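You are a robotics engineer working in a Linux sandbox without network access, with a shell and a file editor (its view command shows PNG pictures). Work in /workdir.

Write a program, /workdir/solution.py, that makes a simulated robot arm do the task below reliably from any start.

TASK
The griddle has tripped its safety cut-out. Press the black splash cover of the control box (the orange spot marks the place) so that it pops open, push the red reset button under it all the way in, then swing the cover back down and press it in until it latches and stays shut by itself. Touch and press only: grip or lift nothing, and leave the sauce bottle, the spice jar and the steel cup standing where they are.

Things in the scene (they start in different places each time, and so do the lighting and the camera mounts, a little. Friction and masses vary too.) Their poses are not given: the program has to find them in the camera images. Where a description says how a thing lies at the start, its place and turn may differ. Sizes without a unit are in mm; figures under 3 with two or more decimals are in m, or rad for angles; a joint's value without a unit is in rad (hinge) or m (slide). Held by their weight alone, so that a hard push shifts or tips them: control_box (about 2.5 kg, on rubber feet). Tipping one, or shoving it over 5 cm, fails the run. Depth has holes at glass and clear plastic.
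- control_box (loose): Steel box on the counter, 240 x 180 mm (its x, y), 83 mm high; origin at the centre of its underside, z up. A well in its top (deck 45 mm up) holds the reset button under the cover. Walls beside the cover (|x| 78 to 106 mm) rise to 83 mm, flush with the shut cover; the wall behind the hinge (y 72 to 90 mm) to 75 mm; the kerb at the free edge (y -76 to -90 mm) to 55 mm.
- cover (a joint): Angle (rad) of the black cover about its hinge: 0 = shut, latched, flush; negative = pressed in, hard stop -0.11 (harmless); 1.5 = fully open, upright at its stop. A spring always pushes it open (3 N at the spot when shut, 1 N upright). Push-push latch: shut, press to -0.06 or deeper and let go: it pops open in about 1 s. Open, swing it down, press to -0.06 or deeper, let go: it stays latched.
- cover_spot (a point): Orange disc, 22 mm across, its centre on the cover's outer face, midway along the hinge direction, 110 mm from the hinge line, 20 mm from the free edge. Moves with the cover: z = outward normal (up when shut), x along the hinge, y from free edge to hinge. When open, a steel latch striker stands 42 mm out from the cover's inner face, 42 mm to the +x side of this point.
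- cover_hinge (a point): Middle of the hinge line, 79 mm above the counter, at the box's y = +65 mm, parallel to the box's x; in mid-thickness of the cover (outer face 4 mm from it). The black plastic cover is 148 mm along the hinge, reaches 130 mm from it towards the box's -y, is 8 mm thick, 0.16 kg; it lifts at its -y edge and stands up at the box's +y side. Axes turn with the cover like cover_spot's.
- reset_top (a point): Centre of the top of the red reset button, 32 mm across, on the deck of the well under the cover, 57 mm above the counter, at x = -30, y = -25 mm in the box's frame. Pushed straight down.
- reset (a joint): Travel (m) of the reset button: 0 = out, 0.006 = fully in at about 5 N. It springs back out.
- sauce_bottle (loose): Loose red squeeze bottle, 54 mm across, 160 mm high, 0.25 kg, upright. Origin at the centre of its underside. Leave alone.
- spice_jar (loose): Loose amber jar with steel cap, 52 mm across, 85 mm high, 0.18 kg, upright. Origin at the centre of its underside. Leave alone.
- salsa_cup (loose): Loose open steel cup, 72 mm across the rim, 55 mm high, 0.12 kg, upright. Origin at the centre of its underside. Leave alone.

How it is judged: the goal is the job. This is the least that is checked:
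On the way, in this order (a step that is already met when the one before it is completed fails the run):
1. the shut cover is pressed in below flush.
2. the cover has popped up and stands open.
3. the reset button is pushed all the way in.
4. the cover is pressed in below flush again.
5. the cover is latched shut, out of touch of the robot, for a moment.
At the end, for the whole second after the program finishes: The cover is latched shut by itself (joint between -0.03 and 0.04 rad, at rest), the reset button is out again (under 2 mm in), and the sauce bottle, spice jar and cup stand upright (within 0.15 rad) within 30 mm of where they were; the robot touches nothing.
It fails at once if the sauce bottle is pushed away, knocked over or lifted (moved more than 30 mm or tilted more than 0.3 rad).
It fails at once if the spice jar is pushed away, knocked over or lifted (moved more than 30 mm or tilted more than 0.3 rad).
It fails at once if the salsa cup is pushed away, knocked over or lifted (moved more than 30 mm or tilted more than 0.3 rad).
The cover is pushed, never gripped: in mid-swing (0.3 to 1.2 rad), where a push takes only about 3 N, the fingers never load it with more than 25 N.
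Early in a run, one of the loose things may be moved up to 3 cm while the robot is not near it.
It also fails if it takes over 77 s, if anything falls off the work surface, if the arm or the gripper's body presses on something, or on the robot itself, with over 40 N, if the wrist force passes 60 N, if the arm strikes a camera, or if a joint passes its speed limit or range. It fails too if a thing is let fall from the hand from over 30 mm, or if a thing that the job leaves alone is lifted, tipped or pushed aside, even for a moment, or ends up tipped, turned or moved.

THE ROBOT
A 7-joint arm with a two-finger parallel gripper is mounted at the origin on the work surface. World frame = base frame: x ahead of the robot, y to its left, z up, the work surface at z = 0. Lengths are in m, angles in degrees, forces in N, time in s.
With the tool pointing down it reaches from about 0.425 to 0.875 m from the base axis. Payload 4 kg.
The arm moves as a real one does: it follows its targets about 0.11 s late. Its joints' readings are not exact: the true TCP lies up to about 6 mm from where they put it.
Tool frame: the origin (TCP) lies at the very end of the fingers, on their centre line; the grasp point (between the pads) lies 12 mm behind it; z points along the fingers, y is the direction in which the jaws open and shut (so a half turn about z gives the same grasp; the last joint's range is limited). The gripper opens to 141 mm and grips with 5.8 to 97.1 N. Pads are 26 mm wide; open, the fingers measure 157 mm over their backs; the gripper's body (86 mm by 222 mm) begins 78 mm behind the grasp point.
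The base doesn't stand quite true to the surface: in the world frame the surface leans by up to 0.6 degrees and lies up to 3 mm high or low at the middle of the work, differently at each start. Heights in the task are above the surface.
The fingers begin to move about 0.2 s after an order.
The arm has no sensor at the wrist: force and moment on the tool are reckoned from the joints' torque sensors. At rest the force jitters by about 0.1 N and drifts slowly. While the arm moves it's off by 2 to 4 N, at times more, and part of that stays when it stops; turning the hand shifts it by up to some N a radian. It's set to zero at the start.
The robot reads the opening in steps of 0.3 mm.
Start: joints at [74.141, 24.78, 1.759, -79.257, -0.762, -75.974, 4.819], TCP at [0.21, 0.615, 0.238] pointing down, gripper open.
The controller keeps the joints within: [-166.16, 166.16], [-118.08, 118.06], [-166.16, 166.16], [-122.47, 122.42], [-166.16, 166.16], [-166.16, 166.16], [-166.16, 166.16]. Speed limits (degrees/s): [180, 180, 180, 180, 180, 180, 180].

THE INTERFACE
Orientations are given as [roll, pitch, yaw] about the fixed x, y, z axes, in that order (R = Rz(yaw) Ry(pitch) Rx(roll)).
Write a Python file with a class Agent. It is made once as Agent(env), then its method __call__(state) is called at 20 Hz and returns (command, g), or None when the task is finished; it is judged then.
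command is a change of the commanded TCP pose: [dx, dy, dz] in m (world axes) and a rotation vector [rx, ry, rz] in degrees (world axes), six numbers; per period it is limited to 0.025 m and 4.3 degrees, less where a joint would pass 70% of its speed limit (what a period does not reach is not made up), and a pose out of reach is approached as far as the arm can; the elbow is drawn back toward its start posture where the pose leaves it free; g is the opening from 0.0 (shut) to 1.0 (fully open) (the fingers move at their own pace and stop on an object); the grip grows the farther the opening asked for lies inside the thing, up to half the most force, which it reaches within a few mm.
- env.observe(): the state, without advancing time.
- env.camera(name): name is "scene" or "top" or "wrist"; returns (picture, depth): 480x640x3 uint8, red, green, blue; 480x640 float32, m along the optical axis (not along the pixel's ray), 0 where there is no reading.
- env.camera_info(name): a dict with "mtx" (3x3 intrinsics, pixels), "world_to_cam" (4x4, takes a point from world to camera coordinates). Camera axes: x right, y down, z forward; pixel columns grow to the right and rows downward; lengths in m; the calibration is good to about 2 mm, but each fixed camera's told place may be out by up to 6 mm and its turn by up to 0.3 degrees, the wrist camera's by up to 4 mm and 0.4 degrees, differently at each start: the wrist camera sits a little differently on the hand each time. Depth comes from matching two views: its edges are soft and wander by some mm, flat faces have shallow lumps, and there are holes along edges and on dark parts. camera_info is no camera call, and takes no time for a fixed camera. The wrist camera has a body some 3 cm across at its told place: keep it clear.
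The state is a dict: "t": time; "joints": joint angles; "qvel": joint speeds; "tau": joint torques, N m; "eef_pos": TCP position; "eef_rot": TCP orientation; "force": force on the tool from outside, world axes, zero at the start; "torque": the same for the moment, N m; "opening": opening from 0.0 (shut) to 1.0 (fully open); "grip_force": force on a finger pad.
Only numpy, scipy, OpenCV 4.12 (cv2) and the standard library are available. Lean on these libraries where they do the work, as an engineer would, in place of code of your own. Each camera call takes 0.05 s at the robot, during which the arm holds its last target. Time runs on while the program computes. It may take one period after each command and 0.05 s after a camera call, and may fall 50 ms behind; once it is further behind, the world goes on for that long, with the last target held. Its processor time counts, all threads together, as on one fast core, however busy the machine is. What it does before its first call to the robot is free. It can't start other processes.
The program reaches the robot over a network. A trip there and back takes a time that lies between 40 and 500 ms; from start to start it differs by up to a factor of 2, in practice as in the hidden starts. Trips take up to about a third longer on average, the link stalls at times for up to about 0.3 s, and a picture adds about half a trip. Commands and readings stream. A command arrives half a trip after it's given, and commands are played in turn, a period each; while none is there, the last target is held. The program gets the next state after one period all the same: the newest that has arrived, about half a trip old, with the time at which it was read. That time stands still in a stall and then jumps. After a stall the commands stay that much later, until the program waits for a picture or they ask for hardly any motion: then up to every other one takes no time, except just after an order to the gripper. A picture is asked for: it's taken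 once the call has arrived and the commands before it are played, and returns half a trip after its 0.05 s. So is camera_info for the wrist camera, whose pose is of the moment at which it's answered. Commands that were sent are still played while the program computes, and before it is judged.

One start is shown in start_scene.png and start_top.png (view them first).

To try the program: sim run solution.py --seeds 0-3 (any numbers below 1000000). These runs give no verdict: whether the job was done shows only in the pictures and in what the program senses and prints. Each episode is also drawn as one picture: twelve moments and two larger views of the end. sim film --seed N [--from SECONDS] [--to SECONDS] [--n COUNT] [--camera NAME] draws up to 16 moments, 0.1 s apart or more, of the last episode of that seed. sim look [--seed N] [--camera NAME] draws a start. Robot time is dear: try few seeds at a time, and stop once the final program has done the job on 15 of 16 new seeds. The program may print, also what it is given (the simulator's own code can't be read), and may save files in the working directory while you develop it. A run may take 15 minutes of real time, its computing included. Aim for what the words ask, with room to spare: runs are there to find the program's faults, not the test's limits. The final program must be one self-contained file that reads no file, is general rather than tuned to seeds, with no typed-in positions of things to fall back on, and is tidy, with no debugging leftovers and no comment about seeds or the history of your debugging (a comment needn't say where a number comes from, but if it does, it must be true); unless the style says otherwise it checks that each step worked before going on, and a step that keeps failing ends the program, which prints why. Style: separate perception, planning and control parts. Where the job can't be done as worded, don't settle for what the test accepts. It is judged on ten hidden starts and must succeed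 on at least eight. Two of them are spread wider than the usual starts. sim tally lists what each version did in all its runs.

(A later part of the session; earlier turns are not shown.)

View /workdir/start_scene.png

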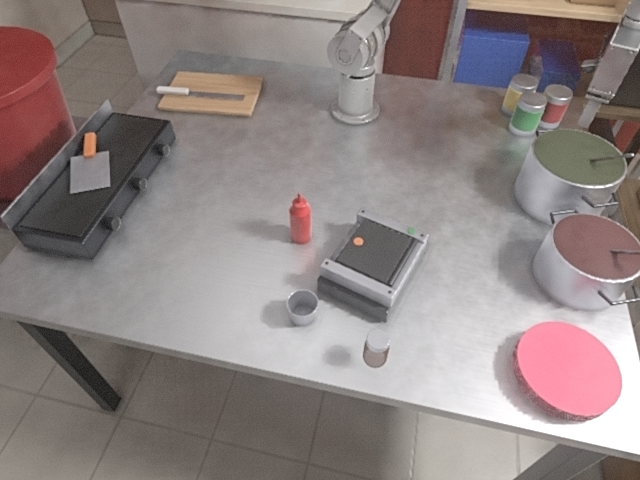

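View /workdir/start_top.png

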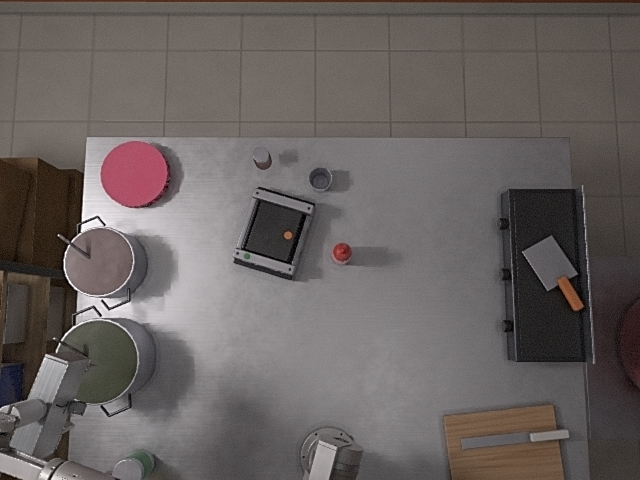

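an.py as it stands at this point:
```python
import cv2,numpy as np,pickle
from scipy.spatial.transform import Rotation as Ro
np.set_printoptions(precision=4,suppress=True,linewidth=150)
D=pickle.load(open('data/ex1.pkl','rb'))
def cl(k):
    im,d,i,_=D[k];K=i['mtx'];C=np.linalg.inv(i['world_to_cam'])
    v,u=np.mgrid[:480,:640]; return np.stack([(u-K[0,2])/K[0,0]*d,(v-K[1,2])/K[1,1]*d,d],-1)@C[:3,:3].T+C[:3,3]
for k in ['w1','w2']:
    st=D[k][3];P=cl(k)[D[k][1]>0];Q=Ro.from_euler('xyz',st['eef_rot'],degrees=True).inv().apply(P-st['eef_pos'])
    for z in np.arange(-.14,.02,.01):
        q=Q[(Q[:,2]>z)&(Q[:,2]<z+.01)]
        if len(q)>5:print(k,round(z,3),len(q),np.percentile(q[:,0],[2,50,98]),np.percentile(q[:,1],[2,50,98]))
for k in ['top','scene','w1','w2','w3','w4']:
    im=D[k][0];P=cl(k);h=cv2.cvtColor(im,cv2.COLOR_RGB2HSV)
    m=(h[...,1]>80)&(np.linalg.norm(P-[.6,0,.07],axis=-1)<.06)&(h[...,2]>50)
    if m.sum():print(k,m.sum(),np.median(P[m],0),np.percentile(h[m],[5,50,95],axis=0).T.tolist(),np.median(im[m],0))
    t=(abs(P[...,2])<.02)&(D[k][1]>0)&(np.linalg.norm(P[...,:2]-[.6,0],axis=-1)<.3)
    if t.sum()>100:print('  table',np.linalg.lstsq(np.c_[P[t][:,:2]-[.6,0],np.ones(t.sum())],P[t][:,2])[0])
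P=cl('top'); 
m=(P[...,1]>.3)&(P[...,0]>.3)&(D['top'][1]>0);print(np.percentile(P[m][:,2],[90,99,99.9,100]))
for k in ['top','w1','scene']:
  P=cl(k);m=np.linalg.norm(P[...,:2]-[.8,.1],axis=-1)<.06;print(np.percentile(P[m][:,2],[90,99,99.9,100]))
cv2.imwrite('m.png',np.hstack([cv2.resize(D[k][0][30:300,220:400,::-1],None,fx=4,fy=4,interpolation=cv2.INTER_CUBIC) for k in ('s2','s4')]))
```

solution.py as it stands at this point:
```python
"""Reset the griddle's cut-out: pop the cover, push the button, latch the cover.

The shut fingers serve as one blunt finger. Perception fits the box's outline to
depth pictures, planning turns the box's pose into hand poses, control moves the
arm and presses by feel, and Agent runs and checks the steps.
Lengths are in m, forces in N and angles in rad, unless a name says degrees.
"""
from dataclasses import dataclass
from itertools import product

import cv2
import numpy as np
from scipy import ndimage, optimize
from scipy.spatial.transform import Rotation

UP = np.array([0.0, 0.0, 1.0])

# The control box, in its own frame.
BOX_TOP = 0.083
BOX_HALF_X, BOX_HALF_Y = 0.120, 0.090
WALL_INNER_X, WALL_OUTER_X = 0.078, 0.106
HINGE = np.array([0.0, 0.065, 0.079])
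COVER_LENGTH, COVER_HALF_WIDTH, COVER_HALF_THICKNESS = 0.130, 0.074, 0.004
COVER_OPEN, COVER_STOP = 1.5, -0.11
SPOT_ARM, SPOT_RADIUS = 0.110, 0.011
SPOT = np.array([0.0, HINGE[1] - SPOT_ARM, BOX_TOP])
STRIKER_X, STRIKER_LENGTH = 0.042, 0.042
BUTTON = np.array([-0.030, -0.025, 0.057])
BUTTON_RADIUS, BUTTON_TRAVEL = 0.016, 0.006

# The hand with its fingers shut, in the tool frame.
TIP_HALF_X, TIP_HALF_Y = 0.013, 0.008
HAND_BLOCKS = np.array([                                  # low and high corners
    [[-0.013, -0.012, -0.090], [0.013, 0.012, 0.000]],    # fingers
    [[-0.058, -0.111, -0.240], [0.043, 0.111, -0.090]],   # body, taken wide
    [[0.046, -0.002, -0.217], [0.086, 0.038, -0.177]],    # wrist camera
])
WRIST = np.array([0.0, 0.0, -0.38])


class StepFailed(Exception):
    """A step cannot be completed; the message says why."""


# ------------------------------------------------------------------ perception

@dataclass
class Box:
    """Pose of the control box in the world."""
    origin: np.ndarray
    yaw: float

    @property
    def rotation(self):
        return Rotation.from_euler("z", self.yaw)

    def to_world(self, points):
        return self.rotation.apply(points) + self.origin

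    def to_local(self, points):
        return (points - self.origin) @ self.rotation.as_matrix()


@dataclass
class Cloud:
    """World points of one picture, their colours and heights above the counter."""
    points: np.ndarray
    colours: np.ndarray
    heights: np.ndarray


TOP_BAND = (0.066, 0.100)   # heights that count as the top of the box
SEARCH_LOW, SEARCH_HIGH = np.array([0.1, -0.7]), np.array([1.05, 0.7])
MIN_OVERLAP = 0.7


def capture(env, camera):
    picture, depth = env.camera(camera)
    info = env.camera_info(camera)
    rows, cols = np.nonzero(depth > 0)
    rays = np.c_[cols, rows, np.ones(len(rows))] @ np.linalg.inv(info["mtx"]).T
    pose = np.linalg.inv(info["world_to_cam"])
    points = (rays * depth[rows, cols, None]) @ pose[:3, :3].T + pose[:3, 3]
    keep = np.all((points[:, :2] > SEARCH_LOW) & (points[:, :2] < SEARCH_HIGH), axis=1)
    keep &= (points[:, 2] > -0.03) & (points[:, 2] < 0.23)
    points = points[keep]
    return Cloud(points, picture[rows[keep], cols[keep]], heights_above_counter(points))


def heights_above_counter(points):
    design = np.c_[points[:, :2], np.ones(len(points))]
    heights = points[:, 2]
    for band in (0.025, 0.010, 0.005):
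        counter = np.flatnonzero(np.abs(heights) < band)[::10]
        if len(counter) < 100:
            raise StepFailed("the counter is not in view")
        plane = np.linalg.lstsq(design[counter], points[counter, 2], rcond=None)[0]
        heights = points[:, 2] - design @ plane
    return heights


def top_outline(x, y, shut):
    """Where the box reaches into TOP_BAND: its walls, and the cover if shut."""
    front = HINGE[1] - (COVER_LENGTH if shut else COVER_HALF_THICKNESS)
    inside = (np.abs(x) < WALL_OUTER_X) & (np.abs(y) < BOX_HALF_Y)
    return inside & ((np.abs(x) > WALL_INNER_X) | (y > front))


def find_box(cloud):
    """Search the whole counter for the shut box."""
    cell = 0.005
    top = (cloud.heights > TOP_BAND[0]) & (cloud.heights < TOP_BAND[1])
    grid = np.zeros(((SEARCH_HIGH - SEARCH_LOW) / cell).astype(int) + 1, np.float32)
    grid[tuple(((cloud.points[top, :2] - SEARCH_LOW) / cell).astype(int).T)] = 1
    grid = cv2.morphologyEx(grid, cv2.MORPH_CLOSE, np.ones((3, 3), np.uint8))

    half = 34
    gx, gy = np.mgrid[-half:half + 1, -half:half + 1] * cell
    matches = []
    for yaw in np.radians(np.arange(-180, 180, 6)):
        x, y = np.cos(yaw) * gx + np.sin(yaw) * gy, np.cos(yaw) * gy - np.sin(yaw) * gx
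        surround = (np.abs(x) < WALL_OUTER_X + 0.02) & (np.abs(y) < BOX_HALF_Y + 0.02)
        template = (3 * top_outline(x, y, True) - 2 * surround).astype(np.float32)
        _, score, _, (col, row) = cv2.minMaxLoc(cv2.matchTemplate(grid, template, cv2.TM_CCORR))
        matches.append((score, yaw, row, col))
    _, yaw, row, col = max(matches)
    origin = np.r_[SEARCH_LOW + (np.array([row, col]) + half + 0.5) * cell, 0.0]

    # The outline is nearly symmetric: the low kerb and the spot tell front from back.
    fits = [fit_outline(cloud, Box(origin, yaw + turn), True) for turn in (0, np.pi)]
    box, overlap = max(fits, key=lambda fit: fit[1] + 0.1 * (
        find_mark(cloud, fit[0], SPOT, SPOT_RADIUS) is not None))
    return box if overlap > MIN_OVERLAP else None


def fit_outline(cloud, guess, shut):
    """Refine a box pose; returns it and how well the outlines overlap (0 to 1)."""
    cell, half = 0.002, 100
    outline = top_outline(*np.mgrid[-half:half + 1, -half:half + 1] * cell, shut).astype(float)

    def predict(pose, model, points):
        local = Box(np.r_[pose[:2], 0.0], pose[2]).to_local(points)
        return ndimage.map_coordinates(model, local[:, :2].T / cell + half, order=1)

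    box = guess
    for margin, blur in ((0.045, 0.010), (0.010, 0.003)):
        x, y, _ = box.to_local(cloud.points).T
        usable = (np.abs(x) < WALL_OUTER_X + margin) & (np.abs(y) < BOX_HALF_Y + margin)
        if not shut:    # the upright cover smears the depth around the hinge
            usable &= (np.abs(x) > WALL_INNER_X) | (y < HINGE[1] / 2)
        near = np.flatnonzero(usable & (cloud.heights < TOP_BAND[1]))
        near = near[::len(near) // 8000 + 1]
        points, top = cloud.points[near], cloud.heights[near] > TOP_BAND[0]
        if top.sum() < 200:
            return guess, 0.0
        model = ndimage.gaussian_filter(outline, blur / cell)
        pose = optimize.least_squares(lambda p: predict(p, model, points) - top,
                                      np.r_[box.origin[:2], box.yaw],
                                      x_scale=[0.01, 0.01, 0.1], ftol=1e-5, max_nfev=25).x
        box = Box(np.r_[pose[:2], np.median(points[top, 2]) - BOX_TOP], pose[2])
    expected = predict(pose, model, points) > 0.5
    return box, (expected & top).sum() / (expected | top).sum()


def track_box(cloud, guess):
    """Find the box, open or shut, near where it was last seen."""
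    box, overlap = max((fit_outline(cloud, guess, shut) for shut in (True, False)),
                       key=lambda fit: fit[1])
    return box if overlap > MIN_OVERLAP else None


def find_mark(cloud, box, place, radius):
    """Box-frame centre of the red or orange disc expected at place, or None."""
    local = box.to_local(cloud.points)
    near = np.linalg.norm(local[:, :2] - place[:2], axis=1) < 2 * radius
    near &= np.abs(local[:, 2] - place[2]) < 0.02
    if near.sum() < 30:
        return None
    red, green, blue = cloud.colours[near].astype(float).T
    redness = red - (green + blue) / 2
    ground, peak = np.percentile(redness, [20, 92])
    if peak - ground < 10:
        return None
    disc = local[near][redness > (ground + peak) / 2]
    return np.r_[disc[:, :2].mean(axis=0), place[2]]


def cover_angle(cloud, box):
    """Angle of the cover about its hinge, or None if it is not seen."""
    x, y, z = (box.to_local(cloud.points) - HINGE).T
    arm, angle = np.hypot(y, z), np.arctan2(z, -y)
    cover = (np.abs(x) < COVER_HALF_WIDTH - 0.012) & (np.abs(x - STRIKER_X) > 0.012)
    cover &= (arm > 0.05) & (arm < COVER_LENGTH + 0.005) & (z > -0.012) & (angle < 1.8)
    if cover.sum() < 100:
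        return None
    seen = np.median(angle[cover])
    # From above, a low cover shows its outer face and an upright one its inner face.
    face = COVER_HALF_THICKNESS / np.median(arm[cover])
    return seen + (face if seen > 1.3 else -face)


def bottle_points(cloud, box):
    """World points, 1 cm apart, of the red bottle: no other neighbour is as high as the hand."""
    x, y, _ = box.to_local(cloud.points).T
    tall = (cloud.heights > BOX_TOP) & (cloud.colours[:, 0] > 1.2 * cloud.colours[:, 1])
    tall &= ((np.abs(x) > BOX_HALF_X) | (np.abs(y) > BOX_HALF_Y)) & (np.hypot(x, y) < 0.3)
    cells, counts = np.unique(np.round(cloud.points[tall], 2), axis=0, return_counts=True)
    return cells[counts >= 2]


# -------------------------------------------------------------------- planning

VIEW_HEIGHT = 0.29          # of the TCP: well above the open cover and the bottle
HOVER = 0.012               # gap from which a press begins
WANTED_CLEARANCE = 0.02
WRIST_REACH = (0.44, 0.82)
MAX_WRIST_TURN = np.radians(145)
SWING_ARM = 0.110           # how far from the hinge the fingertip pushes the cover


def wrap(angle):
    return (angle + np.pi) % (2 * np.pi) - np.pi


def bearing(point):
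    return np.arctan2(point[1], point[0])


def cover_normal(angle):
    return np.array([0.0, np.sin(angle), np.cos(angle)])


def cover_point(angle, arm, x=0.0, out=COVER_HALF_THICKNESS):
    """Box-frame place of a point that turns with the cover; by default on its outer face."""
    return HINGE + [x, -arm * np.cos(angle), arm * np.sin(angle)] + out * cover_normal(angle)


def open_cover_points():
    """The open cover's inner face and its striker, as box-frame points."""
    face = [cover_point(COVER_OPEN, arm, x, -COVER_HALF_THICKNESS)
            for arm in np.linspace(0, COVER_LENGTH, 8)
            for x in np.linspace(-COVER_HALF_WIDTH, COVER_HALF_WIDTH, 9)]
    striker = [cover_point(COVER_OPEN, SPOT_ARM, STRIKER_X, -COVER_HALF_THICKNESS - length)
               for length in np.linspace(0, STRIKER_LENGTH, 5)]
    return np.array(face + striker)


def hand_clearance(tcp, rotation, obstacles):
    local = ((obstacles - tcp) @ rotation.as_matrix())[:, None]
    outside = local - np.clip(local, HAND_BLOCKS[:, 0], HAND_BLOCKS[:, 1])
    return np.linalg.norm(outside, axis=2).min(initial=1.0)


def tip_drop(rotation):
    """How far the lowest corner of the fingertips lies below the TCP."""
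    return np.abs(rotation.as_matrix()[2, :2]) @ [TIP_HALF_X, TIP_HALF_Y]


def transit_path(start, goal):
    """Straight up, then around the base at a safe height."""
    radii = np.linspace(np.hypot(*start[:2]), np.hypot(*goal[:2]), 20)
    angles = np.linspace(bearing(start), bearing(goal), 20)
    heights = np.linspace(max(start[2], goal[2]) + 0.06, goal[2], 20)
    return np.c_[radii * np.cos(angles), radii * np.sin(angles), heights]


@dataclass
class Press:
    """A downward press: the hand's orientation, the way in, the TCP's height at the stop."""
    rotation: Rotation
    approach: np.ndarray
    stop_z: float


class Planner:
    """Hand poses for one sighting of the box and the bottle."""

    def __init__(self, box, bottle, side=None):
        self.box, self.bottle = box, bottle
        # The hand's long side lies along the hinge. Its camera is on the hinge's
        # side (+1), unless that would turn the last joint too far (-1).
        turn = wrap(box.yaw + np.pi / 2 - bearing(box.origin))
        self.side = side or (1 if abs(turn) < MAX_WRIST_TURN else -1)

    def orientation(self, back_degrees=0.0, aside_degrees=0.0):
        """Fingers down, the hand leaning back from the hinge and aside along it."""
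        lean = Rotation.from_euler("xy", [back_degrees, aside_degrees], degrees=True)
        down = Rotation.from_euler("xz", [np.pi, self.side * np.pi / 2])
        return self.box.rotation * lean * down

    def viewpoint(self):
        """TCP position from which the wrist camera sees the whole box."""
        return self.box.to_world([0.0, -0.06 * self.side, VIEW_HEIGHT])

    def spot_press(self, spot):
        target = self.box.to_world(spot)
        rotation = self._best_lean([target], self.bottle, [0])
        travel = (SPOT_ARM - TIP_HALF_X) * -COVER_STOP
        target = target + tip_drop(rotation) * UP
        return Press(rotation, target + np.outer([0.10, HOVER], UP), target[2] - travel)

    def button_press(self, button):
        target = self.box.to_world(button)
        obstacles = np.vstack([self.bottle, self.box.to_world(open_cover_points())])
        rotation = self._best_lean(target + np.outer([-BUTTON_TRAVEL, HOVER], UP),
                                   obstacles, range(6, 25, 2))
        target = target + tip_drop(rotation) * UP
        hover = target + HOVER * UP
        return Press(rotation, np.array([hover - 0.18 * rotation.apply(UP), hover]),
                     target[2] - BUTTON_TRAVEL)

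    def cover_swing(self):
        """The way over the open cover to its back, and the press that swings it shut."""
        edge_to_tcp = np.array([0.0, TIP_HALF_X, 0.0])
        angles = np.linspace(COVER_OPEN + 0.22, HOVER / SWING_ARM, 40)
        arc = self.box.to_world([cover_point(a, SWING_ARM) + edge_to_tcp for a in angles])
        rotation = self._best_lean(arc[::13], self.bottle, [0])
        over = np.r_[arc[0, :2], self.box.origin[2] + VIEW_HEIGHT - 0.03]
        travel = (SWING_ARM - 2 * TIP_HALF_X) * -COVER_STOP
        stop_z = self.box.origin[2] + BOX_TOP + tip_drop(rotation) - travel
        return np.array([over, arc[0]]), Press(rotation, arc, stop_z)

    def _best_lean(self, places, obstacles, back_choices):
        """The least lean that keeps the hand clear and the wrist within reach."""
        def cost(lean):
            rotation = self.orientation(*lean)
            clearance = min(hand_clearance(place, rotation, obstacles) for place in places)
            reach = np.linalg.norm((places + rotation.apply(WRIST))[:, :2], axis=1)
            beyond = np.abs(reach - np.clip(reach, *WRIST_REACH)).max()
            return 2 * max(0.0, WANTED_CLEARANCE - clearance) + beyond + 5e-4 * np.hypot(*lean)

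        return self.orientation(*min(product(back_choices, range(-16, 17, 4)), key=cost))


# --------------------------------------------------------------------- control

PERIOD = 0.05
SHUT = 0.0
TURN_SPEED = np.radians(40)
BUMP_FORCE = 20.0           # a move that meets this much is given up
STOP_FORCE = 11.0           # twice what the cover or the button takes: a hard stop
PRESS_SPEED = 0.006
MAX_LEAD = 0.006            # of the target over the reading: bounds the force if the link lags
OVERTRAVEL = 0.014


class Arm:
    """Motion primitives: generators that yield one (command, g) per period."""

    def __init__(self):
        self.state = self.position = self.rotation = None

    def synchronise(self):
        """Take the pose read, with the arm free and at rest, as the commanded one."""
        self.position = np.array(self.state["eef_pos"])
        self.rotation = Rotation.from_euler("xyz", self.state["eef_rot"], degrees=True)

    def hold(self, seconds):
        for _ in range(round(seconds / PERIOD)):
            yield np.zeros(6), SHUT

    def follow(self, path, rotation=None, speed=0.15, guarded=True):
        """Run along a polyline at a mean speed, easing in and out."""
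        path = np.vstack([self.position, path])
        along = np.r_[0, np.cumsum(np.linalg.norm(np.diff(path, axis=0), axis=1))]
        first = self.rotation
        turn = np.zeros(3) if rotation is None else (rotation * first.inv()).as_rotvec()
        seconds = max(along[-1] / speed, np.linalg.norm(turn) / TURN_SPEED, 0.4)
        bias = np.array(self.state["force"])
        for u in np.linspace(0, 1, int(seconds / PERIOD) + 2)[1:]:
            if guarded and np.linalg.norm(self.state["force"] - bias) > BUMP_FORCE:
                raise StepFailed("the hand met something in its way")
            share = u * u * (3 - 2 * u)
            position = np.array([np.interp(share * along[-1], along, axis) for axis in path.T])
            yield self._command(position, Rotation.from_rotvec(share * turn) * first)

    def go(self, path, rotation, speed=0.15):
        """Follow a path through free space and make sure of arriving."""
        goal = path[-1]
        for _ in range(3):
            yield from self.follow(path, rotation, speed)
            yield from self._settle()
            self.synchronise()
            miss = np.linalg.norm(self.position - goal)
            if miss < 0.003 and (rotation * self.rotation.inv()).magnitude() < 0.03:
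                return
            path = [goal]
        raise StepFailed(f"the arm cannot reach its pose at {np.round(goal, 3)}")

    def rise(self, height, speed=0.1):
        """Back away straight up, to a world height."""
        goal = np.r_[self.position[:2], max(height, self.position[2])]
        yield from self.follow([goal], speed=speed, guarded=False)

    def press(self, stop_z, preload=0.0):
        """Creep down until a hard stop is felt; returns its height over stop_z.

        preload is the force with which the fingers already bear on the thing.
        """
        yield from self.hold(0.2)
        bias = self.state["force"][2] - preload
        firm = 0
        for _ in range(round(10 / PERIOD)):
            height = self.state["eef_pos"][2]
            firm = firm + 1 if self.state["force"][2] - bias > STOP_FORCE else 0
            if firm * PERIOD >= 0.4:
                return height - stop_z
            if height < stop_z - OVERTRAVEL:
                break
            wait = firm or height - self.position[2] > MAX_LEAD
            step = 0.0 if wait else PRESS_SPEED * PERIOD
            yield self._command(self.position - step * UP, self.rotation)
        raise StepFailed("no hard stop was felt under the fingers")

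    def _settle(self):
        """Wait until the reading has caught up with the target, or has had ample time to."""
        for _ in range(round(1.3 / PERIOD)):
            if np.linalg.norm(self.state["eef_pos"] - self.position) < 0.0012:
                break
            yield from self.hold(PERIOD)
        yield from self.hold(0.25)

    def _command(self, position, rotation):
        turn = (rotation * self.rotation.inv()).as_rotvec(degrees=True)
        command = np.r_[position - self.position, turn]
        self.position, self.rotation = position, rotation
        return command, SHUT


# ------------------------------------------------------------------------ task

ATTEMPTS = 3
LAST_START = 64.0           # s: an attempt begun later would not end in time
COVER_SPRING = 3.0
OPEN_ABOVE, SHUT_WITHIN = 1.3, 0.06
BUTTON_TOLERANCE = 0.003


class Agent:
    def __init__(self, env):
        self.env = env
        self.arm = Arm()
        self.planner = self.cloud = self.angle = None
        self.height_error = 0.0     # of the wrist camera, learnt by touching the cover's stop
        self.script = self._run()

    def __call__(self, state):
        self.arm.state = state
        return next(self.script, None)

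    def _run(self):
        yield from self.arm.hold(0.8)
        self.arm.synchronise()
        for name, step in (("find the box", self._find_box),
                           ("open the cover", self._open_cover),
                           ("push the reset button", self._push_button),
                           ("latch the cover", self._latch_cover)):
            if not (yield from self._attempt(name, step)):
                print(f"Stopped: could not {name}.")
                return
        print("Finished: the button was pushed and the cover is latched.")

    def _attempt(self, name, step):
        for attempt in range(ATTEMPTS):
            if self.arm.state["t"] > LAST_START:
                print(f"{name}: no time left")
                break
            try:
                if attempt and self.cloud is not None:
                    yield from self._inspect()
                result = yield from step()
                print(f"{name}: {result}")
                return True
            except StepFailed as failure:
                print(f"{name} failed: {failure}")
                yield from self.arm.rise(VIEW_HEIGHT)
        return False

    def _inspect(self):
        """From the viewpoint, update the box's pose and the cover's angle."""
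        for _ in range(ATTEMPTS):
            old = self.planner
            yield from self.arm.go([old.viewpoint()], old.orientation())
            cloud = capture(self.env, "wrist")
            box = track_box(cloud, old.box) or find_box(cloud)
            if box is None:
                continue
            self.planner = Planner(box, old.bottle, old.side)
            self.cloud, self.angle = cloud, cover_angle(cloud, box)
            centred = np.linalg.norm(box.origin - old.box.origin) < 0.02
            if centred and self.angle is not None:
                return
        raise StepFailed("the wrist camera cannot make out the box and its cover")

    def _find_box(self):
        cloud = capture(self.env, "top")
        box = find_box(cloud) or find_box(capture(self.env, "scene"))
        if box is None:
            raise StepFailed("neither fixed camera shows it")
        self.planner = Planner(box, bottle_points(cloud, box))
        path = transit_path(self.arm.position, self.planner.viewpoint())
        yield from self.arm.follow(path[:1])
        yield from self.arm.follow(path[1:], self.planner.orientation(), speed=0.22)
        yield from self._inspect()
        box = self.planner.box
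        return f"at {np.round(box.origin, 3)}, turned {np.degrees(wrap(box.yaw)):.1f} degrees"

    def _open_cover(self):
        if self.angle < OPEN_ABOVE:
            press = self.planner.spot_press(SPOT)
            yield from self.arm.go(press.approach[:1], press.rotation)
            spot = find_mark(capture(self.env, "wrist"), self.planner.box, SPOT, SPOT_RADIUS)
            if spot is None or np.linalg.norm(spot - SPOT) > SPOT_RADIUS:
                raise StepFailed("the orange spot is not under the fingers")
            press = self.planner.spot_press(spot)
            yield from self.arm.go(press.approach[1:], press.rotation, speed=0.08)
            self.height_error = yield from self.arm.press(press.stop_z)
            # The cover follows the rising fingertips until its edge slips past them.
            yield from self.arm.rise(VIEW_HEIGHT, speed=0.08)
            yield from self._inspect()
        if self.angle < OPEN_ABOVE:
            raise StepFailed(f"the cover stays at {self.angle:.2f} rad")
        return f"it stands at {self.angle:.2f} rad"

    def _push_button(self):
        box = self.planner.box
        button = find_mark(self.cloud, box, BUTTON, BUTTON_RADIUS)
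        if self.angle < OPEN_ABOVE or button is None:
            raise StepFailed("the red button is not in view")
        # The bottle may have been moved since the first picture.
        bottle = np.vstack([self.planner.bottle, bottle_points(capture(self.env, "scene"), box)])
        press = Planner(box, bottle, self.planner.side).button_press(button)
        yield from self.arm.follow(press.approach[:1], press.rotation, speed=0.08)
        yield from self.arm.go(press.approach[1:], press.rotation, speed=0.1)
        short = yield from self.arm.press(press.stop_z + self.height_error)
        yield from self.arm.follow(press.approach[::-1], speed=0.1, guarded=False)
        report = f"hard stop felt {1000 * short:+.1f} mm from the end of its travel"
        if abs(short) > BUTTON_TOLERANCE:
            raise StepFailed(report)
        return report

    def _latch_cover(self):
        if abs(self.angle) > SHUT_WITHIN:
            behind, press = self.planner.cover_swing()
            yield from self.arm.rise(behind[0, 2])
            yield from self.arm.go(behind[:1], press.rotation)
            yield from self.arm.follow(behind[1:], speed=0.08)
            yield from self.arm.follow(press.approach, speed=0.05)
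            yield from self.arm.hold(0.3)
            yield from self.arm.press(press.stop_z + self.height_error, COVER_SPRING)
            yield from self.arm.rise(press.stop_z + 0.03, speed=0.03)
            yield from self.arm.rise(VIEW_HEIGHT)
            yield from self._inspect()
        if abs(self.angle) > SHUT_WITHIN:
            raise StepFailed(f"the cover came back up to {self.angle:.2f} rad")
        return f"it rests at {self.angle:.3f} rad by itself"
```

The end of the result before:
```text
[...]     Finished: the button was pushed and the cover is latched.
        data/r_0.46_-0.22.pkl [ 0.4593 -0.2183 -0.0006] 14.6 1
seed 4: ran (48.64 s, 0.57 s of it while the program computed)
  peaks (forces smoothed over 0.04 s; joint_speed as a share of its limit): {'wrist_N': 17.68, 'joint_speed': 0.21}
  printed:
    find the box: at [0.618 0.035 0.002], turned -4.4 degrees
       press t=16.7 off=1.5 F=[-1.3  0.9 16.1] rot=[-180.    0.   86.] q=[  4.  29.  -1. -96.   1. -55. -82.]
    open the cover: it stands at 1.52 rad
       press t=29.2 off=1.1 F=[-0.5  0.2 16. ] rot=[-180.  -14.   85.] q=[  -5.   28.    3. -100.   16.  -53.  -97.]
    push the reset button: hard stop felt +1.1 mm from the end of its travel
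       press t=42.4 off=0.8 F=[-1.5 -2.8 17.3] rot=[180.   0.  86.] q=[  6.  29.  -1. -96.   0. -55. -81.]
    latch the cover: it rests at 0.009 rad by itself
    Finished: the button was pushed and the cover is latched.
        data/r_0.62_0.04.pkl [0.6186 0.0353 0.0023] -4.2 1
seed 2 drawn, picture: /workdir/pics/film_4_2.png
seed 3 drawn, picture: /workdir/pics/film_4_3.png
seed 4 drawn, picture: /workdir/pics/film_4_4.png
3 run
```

```bash
cd /workdir; sim film --seed 2 --from 16 --to 46 --n 16 --camera scene
cat > plot.py <<'E'
import pickle,sys,numpy as np,cv2
out=[]
for f in sys.argv[1:]:
    L=pickle.load(open(f,'rb'));S=[s for s,_ in L['st']];t=np.array([s['t'] for s in S]);F=np.array([s['force'] for s in S]);P=np.array([s['eef_pos'] for s in S])
    im=np.full((260,1800,3),255,'u1');X=t*28
    for v in(0,10,20):cv2.line(im,(0,190-v*7),(1800,190-v*7),(200,)*3)
    for v in range(0,65,5):cv2.line(im,(v*28,0),(v*28,260),(220,)*3);cv2.putText(im,str(v),(v*28,255),0,.4,(0,0,0))
    for y,c in zip([*F.T,P[:,2]*70],[(0,0,255),(0,160,0),(255,0,0),(0,0,0)]):cv2.polylines(im,[np.c_[X,190-y*7].astype('i4')],False,c,1,cv2.LINE_AA)
    cv2.putText(im,f,(1500,20),0,.5,(0,0,0));out.append(im)
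cv2.imwrite('m.png',np.vstack(out))
E
python3 plot.py data/r_*.pkl
```

View /workdir/m.png

```text
picture: /workdir/pics/part_0_2.png
```

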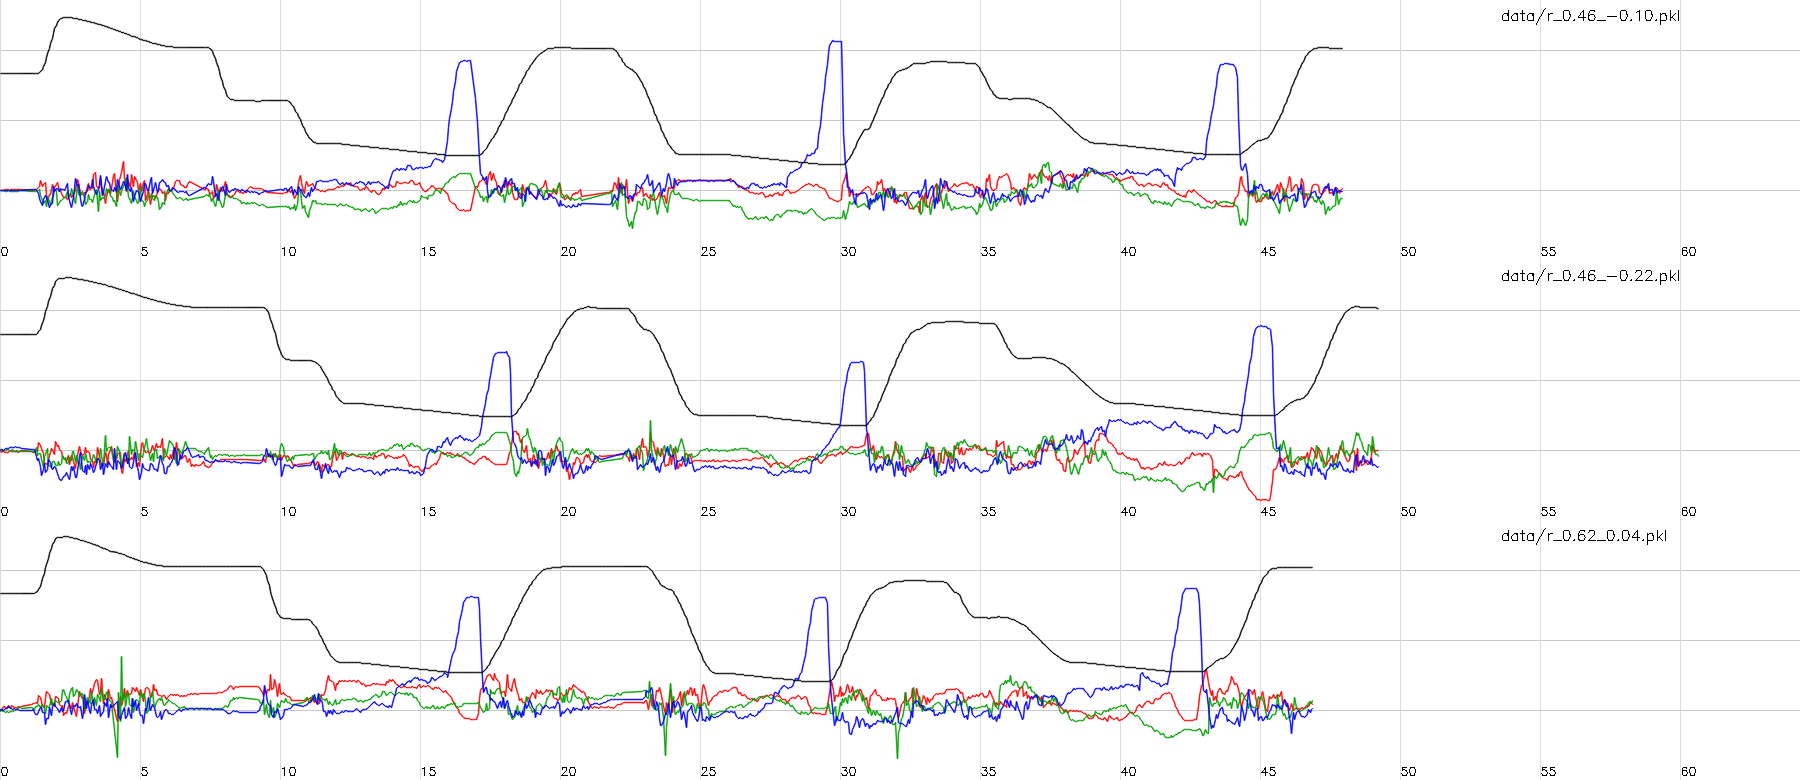

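View /workdir/pics/part_0_2.png

```bash
cd /workdir; cat > k.py <<'E'
import pickle,glob,numpy as np
from scipy.spatial.transform import Rotation as Ro
np.set_printoptions(precision=4,suppress=True,linewidth=150)
A=[];y=[]
for f in glob.glob('data/r_*.pkl'):
    L=pickle.load(open(f,'rb'))
    for s,p in L['st'][::5]:
        R=Ro.identity();ax=[np.eye(3)[:,2:]]
        for i,(a,sg,x) in enumerate(zip('zyzyzyz',[1,1,1,-1,1,-1,1],s['joints'])):
            R=R*Ro.from_euler(a,sg*x,degrees=True)
            if i in(1,3,5):ax.append(R.as_matrix())
            if i in(2,4):ax.append(R.as_matrix()[:,:1])
        A.append(np.hstack(ax));y.append(s['eef_pos'])
    print(f,[(n,round(t,1)) for n,_,_,_,t in L['pic']])
    last=None;c=0
    for s,p in L['st']:
        if p is not None and last is not None and np.allclose(p,last[1],atol=1e-9,rtol=0):c+=1
        else:
            if c>5:print('  ',round(last[0]['t'],1),c,(last[0]['eef_pos']-last[1])*1000)
            c=0
        last=(s,p) if p is not None else None
print(np.linalg.lstsq(np.vstack(A),np.hstack(y))[:3])
E
python3 k.py
```

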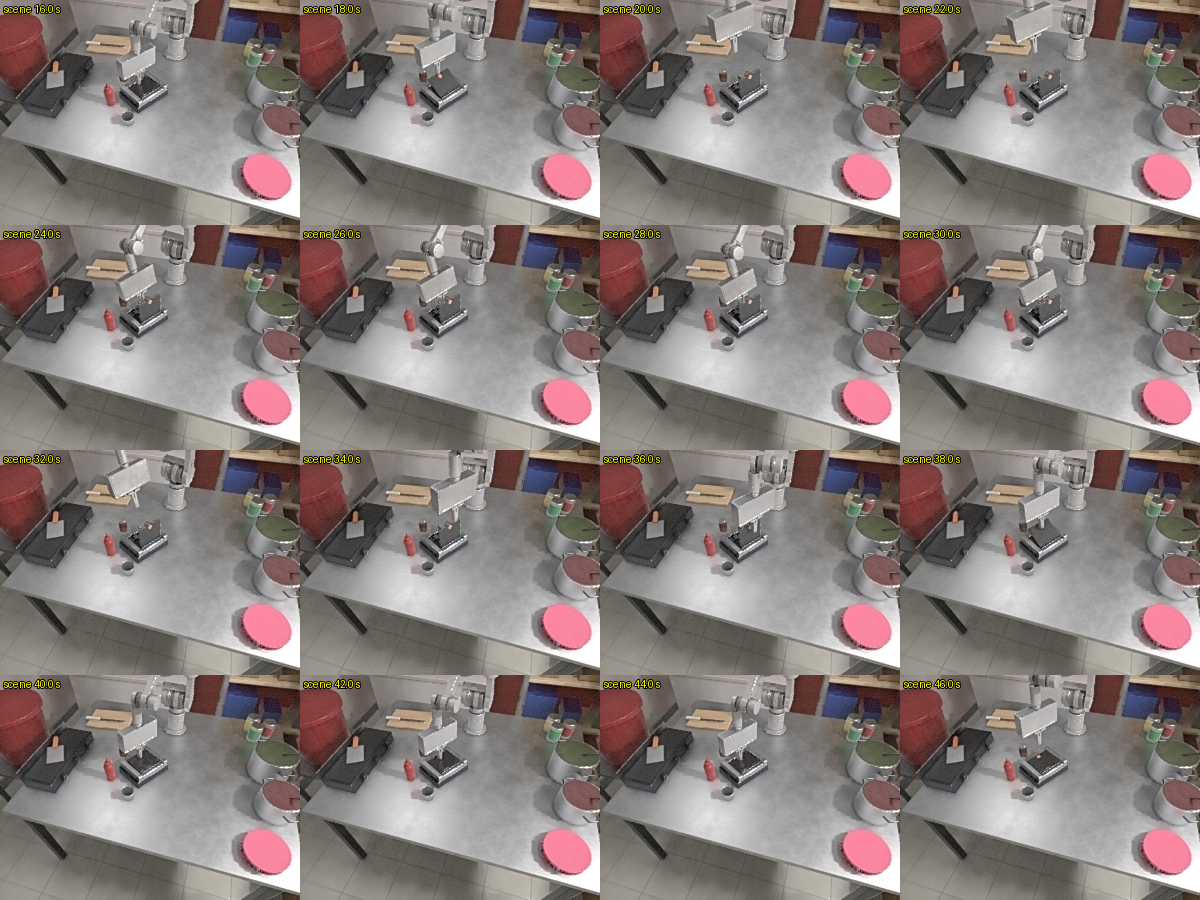

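```text
data/r_0.62_0.04.pkl [('top', 0.8), ('wrist', 8.5), ('wrist', 10.5), ('wrist', 22.3), ('scene', 22.3), ('wrist', 46.9)]
   7.6 40 [ 3.8367 -1.7741  0.1556]
   8.5 10 [0.0258 0.0051 0.0176]
   10.5 13 [0.0825 0.2468 0.2055]
   12.3 8 [ 0.055   0.0847 -0.069 ]
   16.7 7 [-0.046  -0.3318  1.9769]
   20.3 8 [-1.7343 -2.5408 -0.0714]
   22.3 31 [1.7167 2.237  0.0669]
   25.8 8 [-0.0058  0.266   0.0239]
   29.2 7 [-0.0732 -0.4187  1.9495]
   33.5 13 [ 0.4962 -2.7968  0.017 ]
   38.5 10 [-0.8216  2.4016 -0.1992]
   42.4 7 [-0.2615  1.9118  2.4292]
   46.2 9 [-0.3613  4.5566  0.0229]
data/r_0.46_-0.10.pkl [('top', 0.7), ('wrist', 6.8), ('wrist', 9.5), ('wrist', 20.8), ('scene', 20.8), ('wrist', 47.9)]
   6.8 14 [0.9579 1.0091 0.1442]
   9.5 31 [-0.7673 -2.2854 -0.3023]
   11.6 10 [ 0.1813 -0.0683  0.4454]
   16.5 7 [0.1414 0.2059 1.4461]
   20.8 20 [ 0.4595  1.8313 -0.1051]
   25.6 31 [-0.5713 -1.789  -0.0322]
   29.7 7 [0.1066 0.0507 2.1036]
   34.3 18 [ 0.0211 -0.5286  0.1786]
   39.3 10 [ 0.0636  0.494  -0.0458]
   43.6 7 [-0.1576  0.0435  1.8074]
data/r_0.46_-0.22.pkl [('top', 0.8), ('wrist', 8.8), ('wrist', 10.6), ('wrist', 21.5), ('scene', 21.5), ('wrist', 49.2)]
   8.8 40 [0.3222 1.1896 2.2837]
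   10.6 13 [0.3727 0.5623 0.2245]
   12.5 9 [-0.2257 -0.5544 -0.0883]
   17.8 7 [-0.0656  0.0783  1.8868]
   21.5 9 [-0.7559 -1.8623  0.076 ]
   26.2 31 [ 0.4485  1.9469 -0.7331]
   30.5 7 [ 0.1863 -0.1293  2.3909]
   35.2 20 [-0.7057 -0.3666 -0.2296]
   40.2 10 [ 0.4733 -0.1832  0.7532]
   45.0 7 [0.8412 1.923  2.7086]
(array([ 0.2428,  0.    ,  0.0725,  0.5132, -0.    , -0.    , -0.0677,  0.4439,  0.    , -0.    , -0.0527,  0.3617]), array([0.]), np.int32(12))
```

```bash
cd /workdir; cat > b.py <<'E'
exec(open('an.py').read().split("for k in ['w1','w2']")[0])
ims=[]
for k in ['t4','t1','s4']:
    st=D[k][3];P=cl(k)[D[k][1]>0];Q=Ro.from_euler('xyz',st['eef_rot'],degrees=True).inv().apply(P-st['eef_pos'])
    Q=Q[(abs(Q[:,0])<.12)&(abs(Q[:,1])<.14)&(Q[:,2]>-.26)&(Q[:,2]<.01)]
    a=np.full((600,500),255,'u1');b=a.copy()
    for q in Q:cv2.circle(a,(int(250+q[0]*2000),int(560+q[2]*2000)),1,0,-1);cv2.circle(b,(int(250+q[0]*2000),int(300+q[1]*2000)),1,0,-1)
    for i in(a,b):
        for x in(-43,0,43):i[:,250+2*x]=150
    ims.append(np.vstack([a,b]))
cv2.imwrite('m.png',np.hstack(ims))
E
python3 b.py
```

View /workdir/m.png

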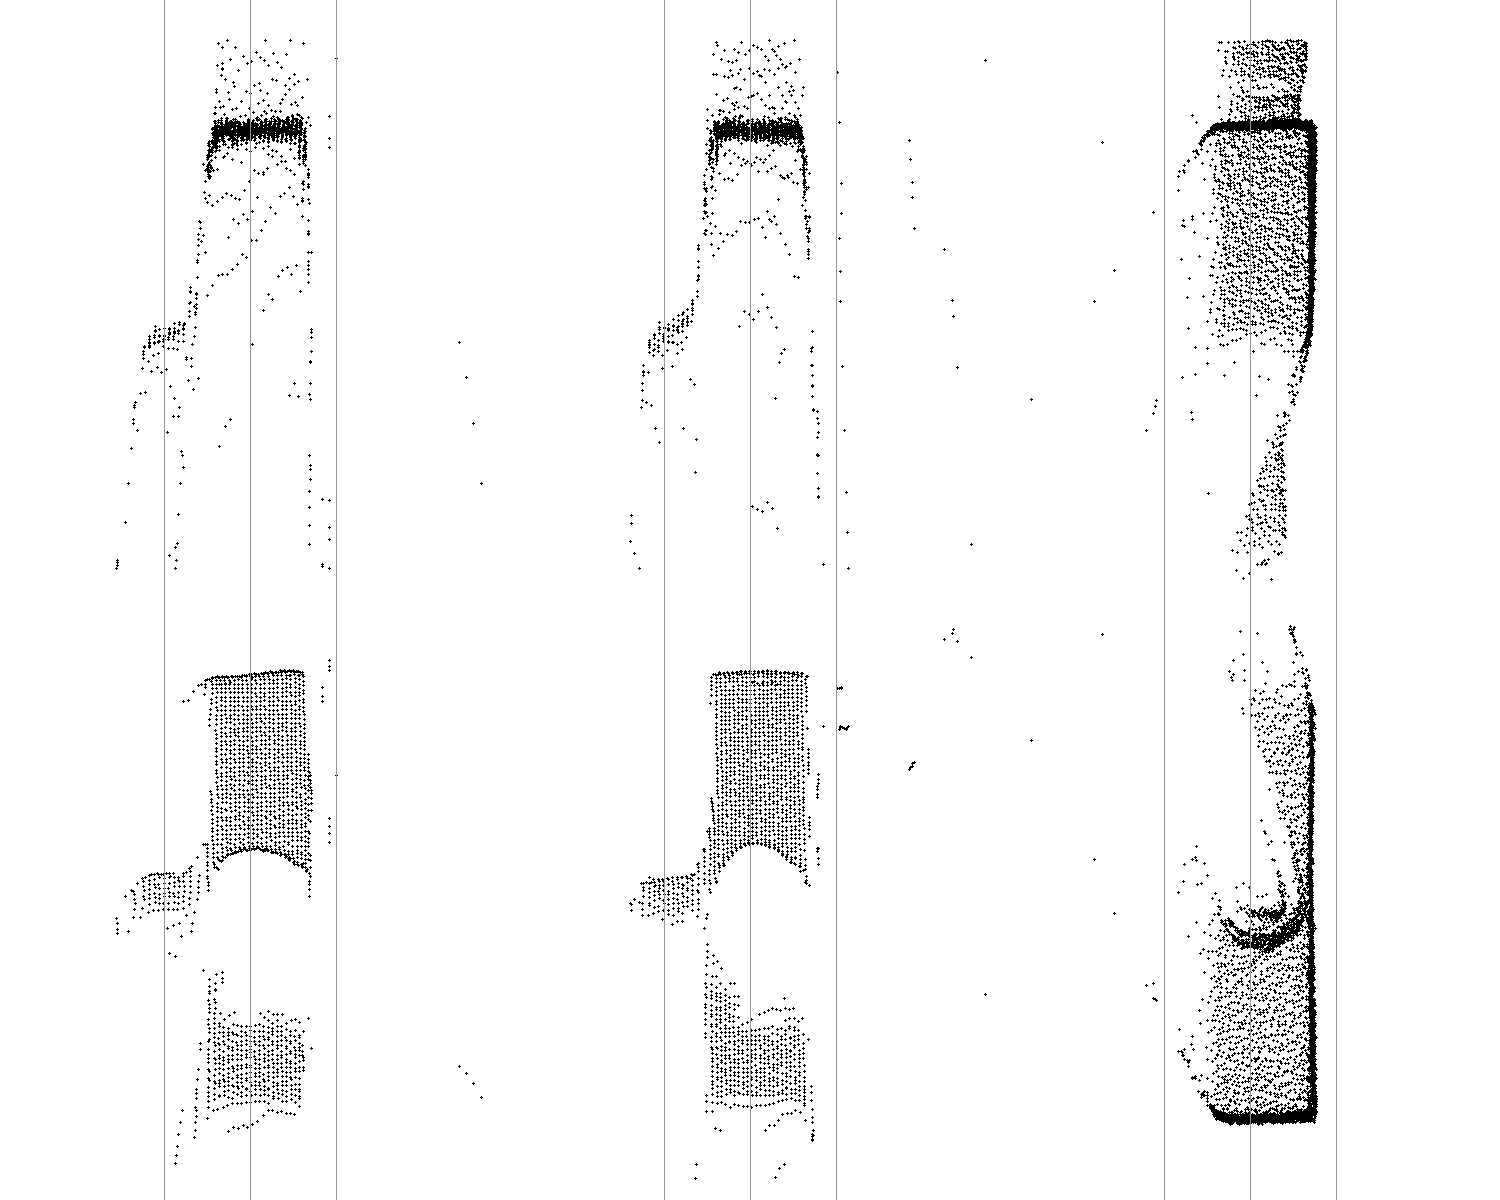

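```bash
cd /workdir; python3 - <<'E'
s=open('solution.py').read()
def rep(a,b):
    global s
    assert s.count(a)==1,a
    s=s.replace(a,b)
rep("[[-0.058, -0.111, -0.240], [0.043, 0.111, -0.090]],   # body, taken wide","[[-0.058, -0.111, -0.220], [0.028, 0.111, -0.090]],   # body")
rep("WRIST = np.array([0.0, 0.0, -0.38])","WRIST = np.array([0.0, 0.0, -0.36])")
rep("WANTED_CLEARANCE = 0.02\n","WANTED_CLEARANCE = 0.022\n")
rep("np.radians(145)","np.radians(140)")
a=s.index("def transit_path");b=s.index("@dataclass\nclass Press")
s=s[:a]+s[b:]
rep('''    def spot_press(self, spot):''','''    def transit(self, start, rotation):
        """Legs (path, orientation) to the viewpoint: up, then around the base.

        The hand's turn is split in two so that it cannot go the wrong way round.
        """
        goal, final = self.viewpoint(), self.orientation()
        radii = np.linspace(np.hypot(*start[:2]), np.hypot(*goal[:2]), 21)
        angles = np.linspace(bearing(start), bearing(goal), 21)
        heights = np.linspace(max(start[2], goal[2]) + 0.06, goal[2], 21)
        path = np.c_[radii * np.cos(angles), radii * np.sin(angles), heights]
        yaws = [bearing(place) + wrap(turn.as_euler("xyz")[2] - bearing(place))
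                for place, turn in ((start, rotation), (goal, final))]
        halfway = Rotation.from_euler("xz", [np.pi, np.mean(yaws)])
        return [(path[:1], rotation), (path[1:11], halfway), (path[11:], final)]

    def spot_press(self, spot):''')
rep('''        path = transit_path(self.arm.position, self.planner.viewpoint())
        yield from self.arm.follow(path[:1])
        yield from self.arm.follow(path[1:], self.planner.orientation(), speed=0.22)
''','''        for path, rotation in self.planner.transit(self.arm.position, self.arm.rotation):
            yield from self.arm.follow(path, rotation, speed=0.2)
''')
rep('''        target = self.box.to_world(button)
''','''        # The leaning fingertips touch with their front edge: aim a little past the centre.
        target = self.box.to_world(button + [0.0, TIP_HALF_X / 3, 0.0])
''')
rep("range(6, 25, 2))","range(6, 27, 2))")
a=s.index("        for _ in range(3):\n            yield from self.follow(path");b=s.index("        raise StepFailed(f\"the arm cannot")
s=s[:a]+'''        for _ in range(3):
            yield from self.follow(path, rotation, speed)
            if (yield from self._settle()):
                return
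            self.synchronise()
            path = [goal]
'''+s[b:]
a=s.index("    def _settle");b=s.index("    def _command")
s=s[:a]+'''    def _settle(self):
        """Wait for the reading to catch up with the target; returns whether it did."""
        for _ in range(round(1.3 / PERIOD)):
            position, rotation = self._reading()
            if (np.linalg.norm(position - self.position) < 0.0025
                    and (rotation * self.rotation.inv()).magnitude() < 0.02):
                yield from self.hold(0.3)
                return True
            yield from self.hold(PERIOD)
        return False

    def _reading(self):
        return (np.array(self.state["eef_pos"]),
                Rotation.from_euler("xyz", self.state["eef_rot"], degrees=True))

'''+s[b:]
rep('''        self.position = np.array(self.state["eef_pos"])
        self.rotation = Rotation.from_euler("xyz", self.state["eef_rot"], degrees=True)
''','''        self.position, self.rotation = self._reading()
''')
rep("        yield from self.arm.hold(0.8)\n","")
rep("seconds = max(along[-1] / speed, np.linalg.norm(turn) / TURN_SPEED, 0.4)","seconds = max(along[-1] / speed, np.sqrt(6 * along[-1] / ACCELERATION),\n                      np.linalg.norm(turn) / TURN_SPEED, 0.2)")
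rep("TURN_SPEED = np.radians(40)\n","TURN_SPEED = np.radians(40)\nACCELERATION = 0.8\n")
rep("LAST_START = 64.0","LAST_START = 62.0")
rep("""            yield from self.arm.follow(press.approach[::-1], speed=0.1, guarded=False)
""".replace("            y","        y"),"""        for waypoint in press.approach[::-1]:
            yield from self.arm.follow([waypoint], speed=0.12, guarded=False)
""")
open('solution.py','w').write(s)
E
cat >> dbg_tail.py <<'E'
_fm=find_mark
def find_mark(cloud,box,place,radius):
    r=_fm(cloud,box,place,radius)
    if r is not None:
        l=box.to_local(cloud.points);c=cloud.colours[np.linalg.norm(l-r,axis=1)<radius*.8]
        print('   mark',np.round((r-place)*1000,1)[:2],np.median(c,0),end=';')
    return r
_tb=track_box
def track_box(c,g):
    print('   ov',[round(float(fit_outline(c,g,s)[1]),2) for s in (True,False)],end=';');return _tb(c,g)
E
cat solution.py dbg_tail.py > dbg.py; sed 's/np.radians(140)/np.radians(10)/' dbg.py > flip.py; rm data/r_*; sim run flip.py --seeds 3; sim run dbg.py --seeds 8-10
```

```text
seed 3: ran (51.53 s, 0.79 s of it while the program computed)
  peaks (forces smoothed over 0.04 s; joint_speed as a share of its limit): {'wrist_N': 20.7, 'joint_speed': 0.24}
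  printed:
       mark [0.2 2. ] [147. 101.  79.];   ov [0.97, 0.36];find the box: at [ 0.46  -0.216 -0.001], turned 14.4 degrees
       mark [-1.1 -1.5] [192. 128. 100.];   press t=17.3 off=-3.6 F=[-3.2 -1.4 14.1] rot=[180.   0. -76.] q=[ -21.   23.   -4. -107.    2.  -50.   50.]
       ov [0.34, 0.86];open the cover: it stands at 1.53 rad
       mark [0.1 3.5] [118.  67.  66.];   press t=31.2 off=0.4 F=[ 0.4 -3.8 12. ] rot=[171.  26. -80.] q=[-36.  35.   5. -93.  10. -76.  42.]
    push the reset button: hard stop felt +0.4 mm from the end of its travel
       press t=45.2 off=0.5 F=[-8.8 -1.5 17.5] rot=[180.   0. -75.] q=[ -20.   23.   -4. -108.    2.  -50.   51.]
       ov [0.97, 0.36];latch the cover: it rests at 0.004 rad by itself
    Finished: the button was pushed and the cover is latched.
        data/r_0.46_-0.22.pkl [ 0.4602 -0.2158 -0.0008] 14.3 -1
seed 3 drawn, picture: /workdir/pics/film_5_3.png
1 run
seed 8: ran (48.92 s, 0.73 s of it while the program computed)
  peaks (forces smoothed over 0.04 s; joint_speed as a share of its limit): {'wrist_N': 23.16, 'joint_speed': 0.23}
  printed:
       mark [-0.8 -1.9] [169. 117.  91.];   ov [0.97, 0.38];find the box: at [0.584 0.285 0.003], turned 10.8 degrees
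       mark [-0.1  0.7] [191. 128.  96.];   press t=16.8 off=-2.8 F=[ 0.1 -1.  16. ] rot=[180.   0. 101.] q=[ 27.  31.  -0. -92.  -0. -56. -74.]
       ov [0.36, 0.86];open the cover: it stands at 1.51 rad
       mark [0.3 0. ] [90. 44. 43.];   press t=28.9 off=1.7 F=[-3.6 -2.  21. ] rot=[180. -10. 101.] q=[ 21.  29.   3. -98.  11. -51. -84.]
    push the reset button: hard stop felt +1.7 mm from the end of its travel
       press t=42.9 off=1.1 F=[-1.8 -2.9 17.9] rot=[180.  -0. 101.] q=[ 27.  32.   0. -92.  -0. -57. -73.]
       ov [0.96, 0.38];latch the cover: it rests at 0.006 rad by itself
    Finished: the button was pushed and the cover is latched.
        data/r_0.58_0.28.pkl [0.5841 0.285  0.0028] 10.7 1
seed 9: ran (49.95 s, 0.77 s of it while the program computed)
  peaks (forces smoothed over 0.04 s; joint_speed as a share of its limit): {'wrist_N': 16.93, 'joint_speed': 0.22}
  printed:
       mark [0.1 1.8] [149.   97.5  73. ];   ov [0.96, 0.38];find the box: at [ 0.654 -0.129  0.004], turned 28.3 degrees
       mark [-0.4 -0.5] [191. 124.  95.];   press t=18.1 off=-3.4 F=[-5.   1.6 14.1] rot=[180.   0. 118.] q=[ -11.   36.    2.  -83.   -1.  -60. -127.]
       ov [0.36, 0.85];open the cover: it stands at 1.51 rad
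       mark [0.9 0.1] [112.  60.  59.];   press t=30.1 off=1.3 F=[-3.1  2.4 13.3] rot=[180. -10. 118.] q=[ -18.   38.    5.  -83.    5.  -66. -133.]
    push the reset button: hard stop felt +1.3 mm from the end of its travel
       press t=43.9 off=0.8 F=[-4.4  0.8 13.5] rot=[180.  -0. 118.] q=[ -10.   35.    2.  -85.   -1.  -60. -127.]
       ov [0.97, 0.37];latch the cover: it rests at 0.006 rad by itself
    Finished: the button was pushed and the cover is latched.
        data/r_0.65_-0.13.pkl [ 0.6542 -0.129   0.0038] 28.3 1
seed 10: ran (47.28 s, 0.77 s of it while the program computed)
  peaks (forces smoothed over 0.04 s; joint_speed as a share of its limit): {'wrist_N': 27.44, 'joint_speed': 0.18}
  printed:
       mark [-1.3  0.8] [149. 100.  82.];   ov [0.97, 0.38];find the box: at [ 0.538 -0.013  0.002], turned -26.6 degrees
       mark [0.7 0.4] [219. 147. 116.];   press t=17.0 off=-0.5 F=[-7.   2.9 21. ] rot=[180.  -0.  63.] q=[   3.   21.   -4. -109.    2.  -50.  -66.]
       ov [0.35, 0.85];open the cover: it stands at 1.51 rad
       mark [-0.4  0.5] [149.  77.  75.];   press t=28.2 off=2.1 F=[-6.7  0.7 25.5] rot=[-180.  -10.   63.] q=[  -1.   19.   -3. -115.   15.  -43.  -77.]
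    push the reset button: hard stop felt +2.1 mm from the end of its travel
       press t=41.3 off=1.2 F=[-7.2  0.3 22.1] rot=[-180.    0.   64.] q=[   4.   22.   -4. -108.    2.  -50.  -65.]
       ov [0.96, 0.37];latch the cover: it rests at 0.008 rad by itself
    Finished: the button was pushed and the cover is latched.
        data/r_0.54_-0.01.pkl [ 0.5377 -0.0127  0.0021] -26.3 1
seed 8 drawn, picture: /workdir/pics/film_8_8.png
seed 9 drawn, picture: /workdir/pics/film_8_9.png
seed 10 drawn, picture: /workdir/pics/film_8_10.png
3 run
```

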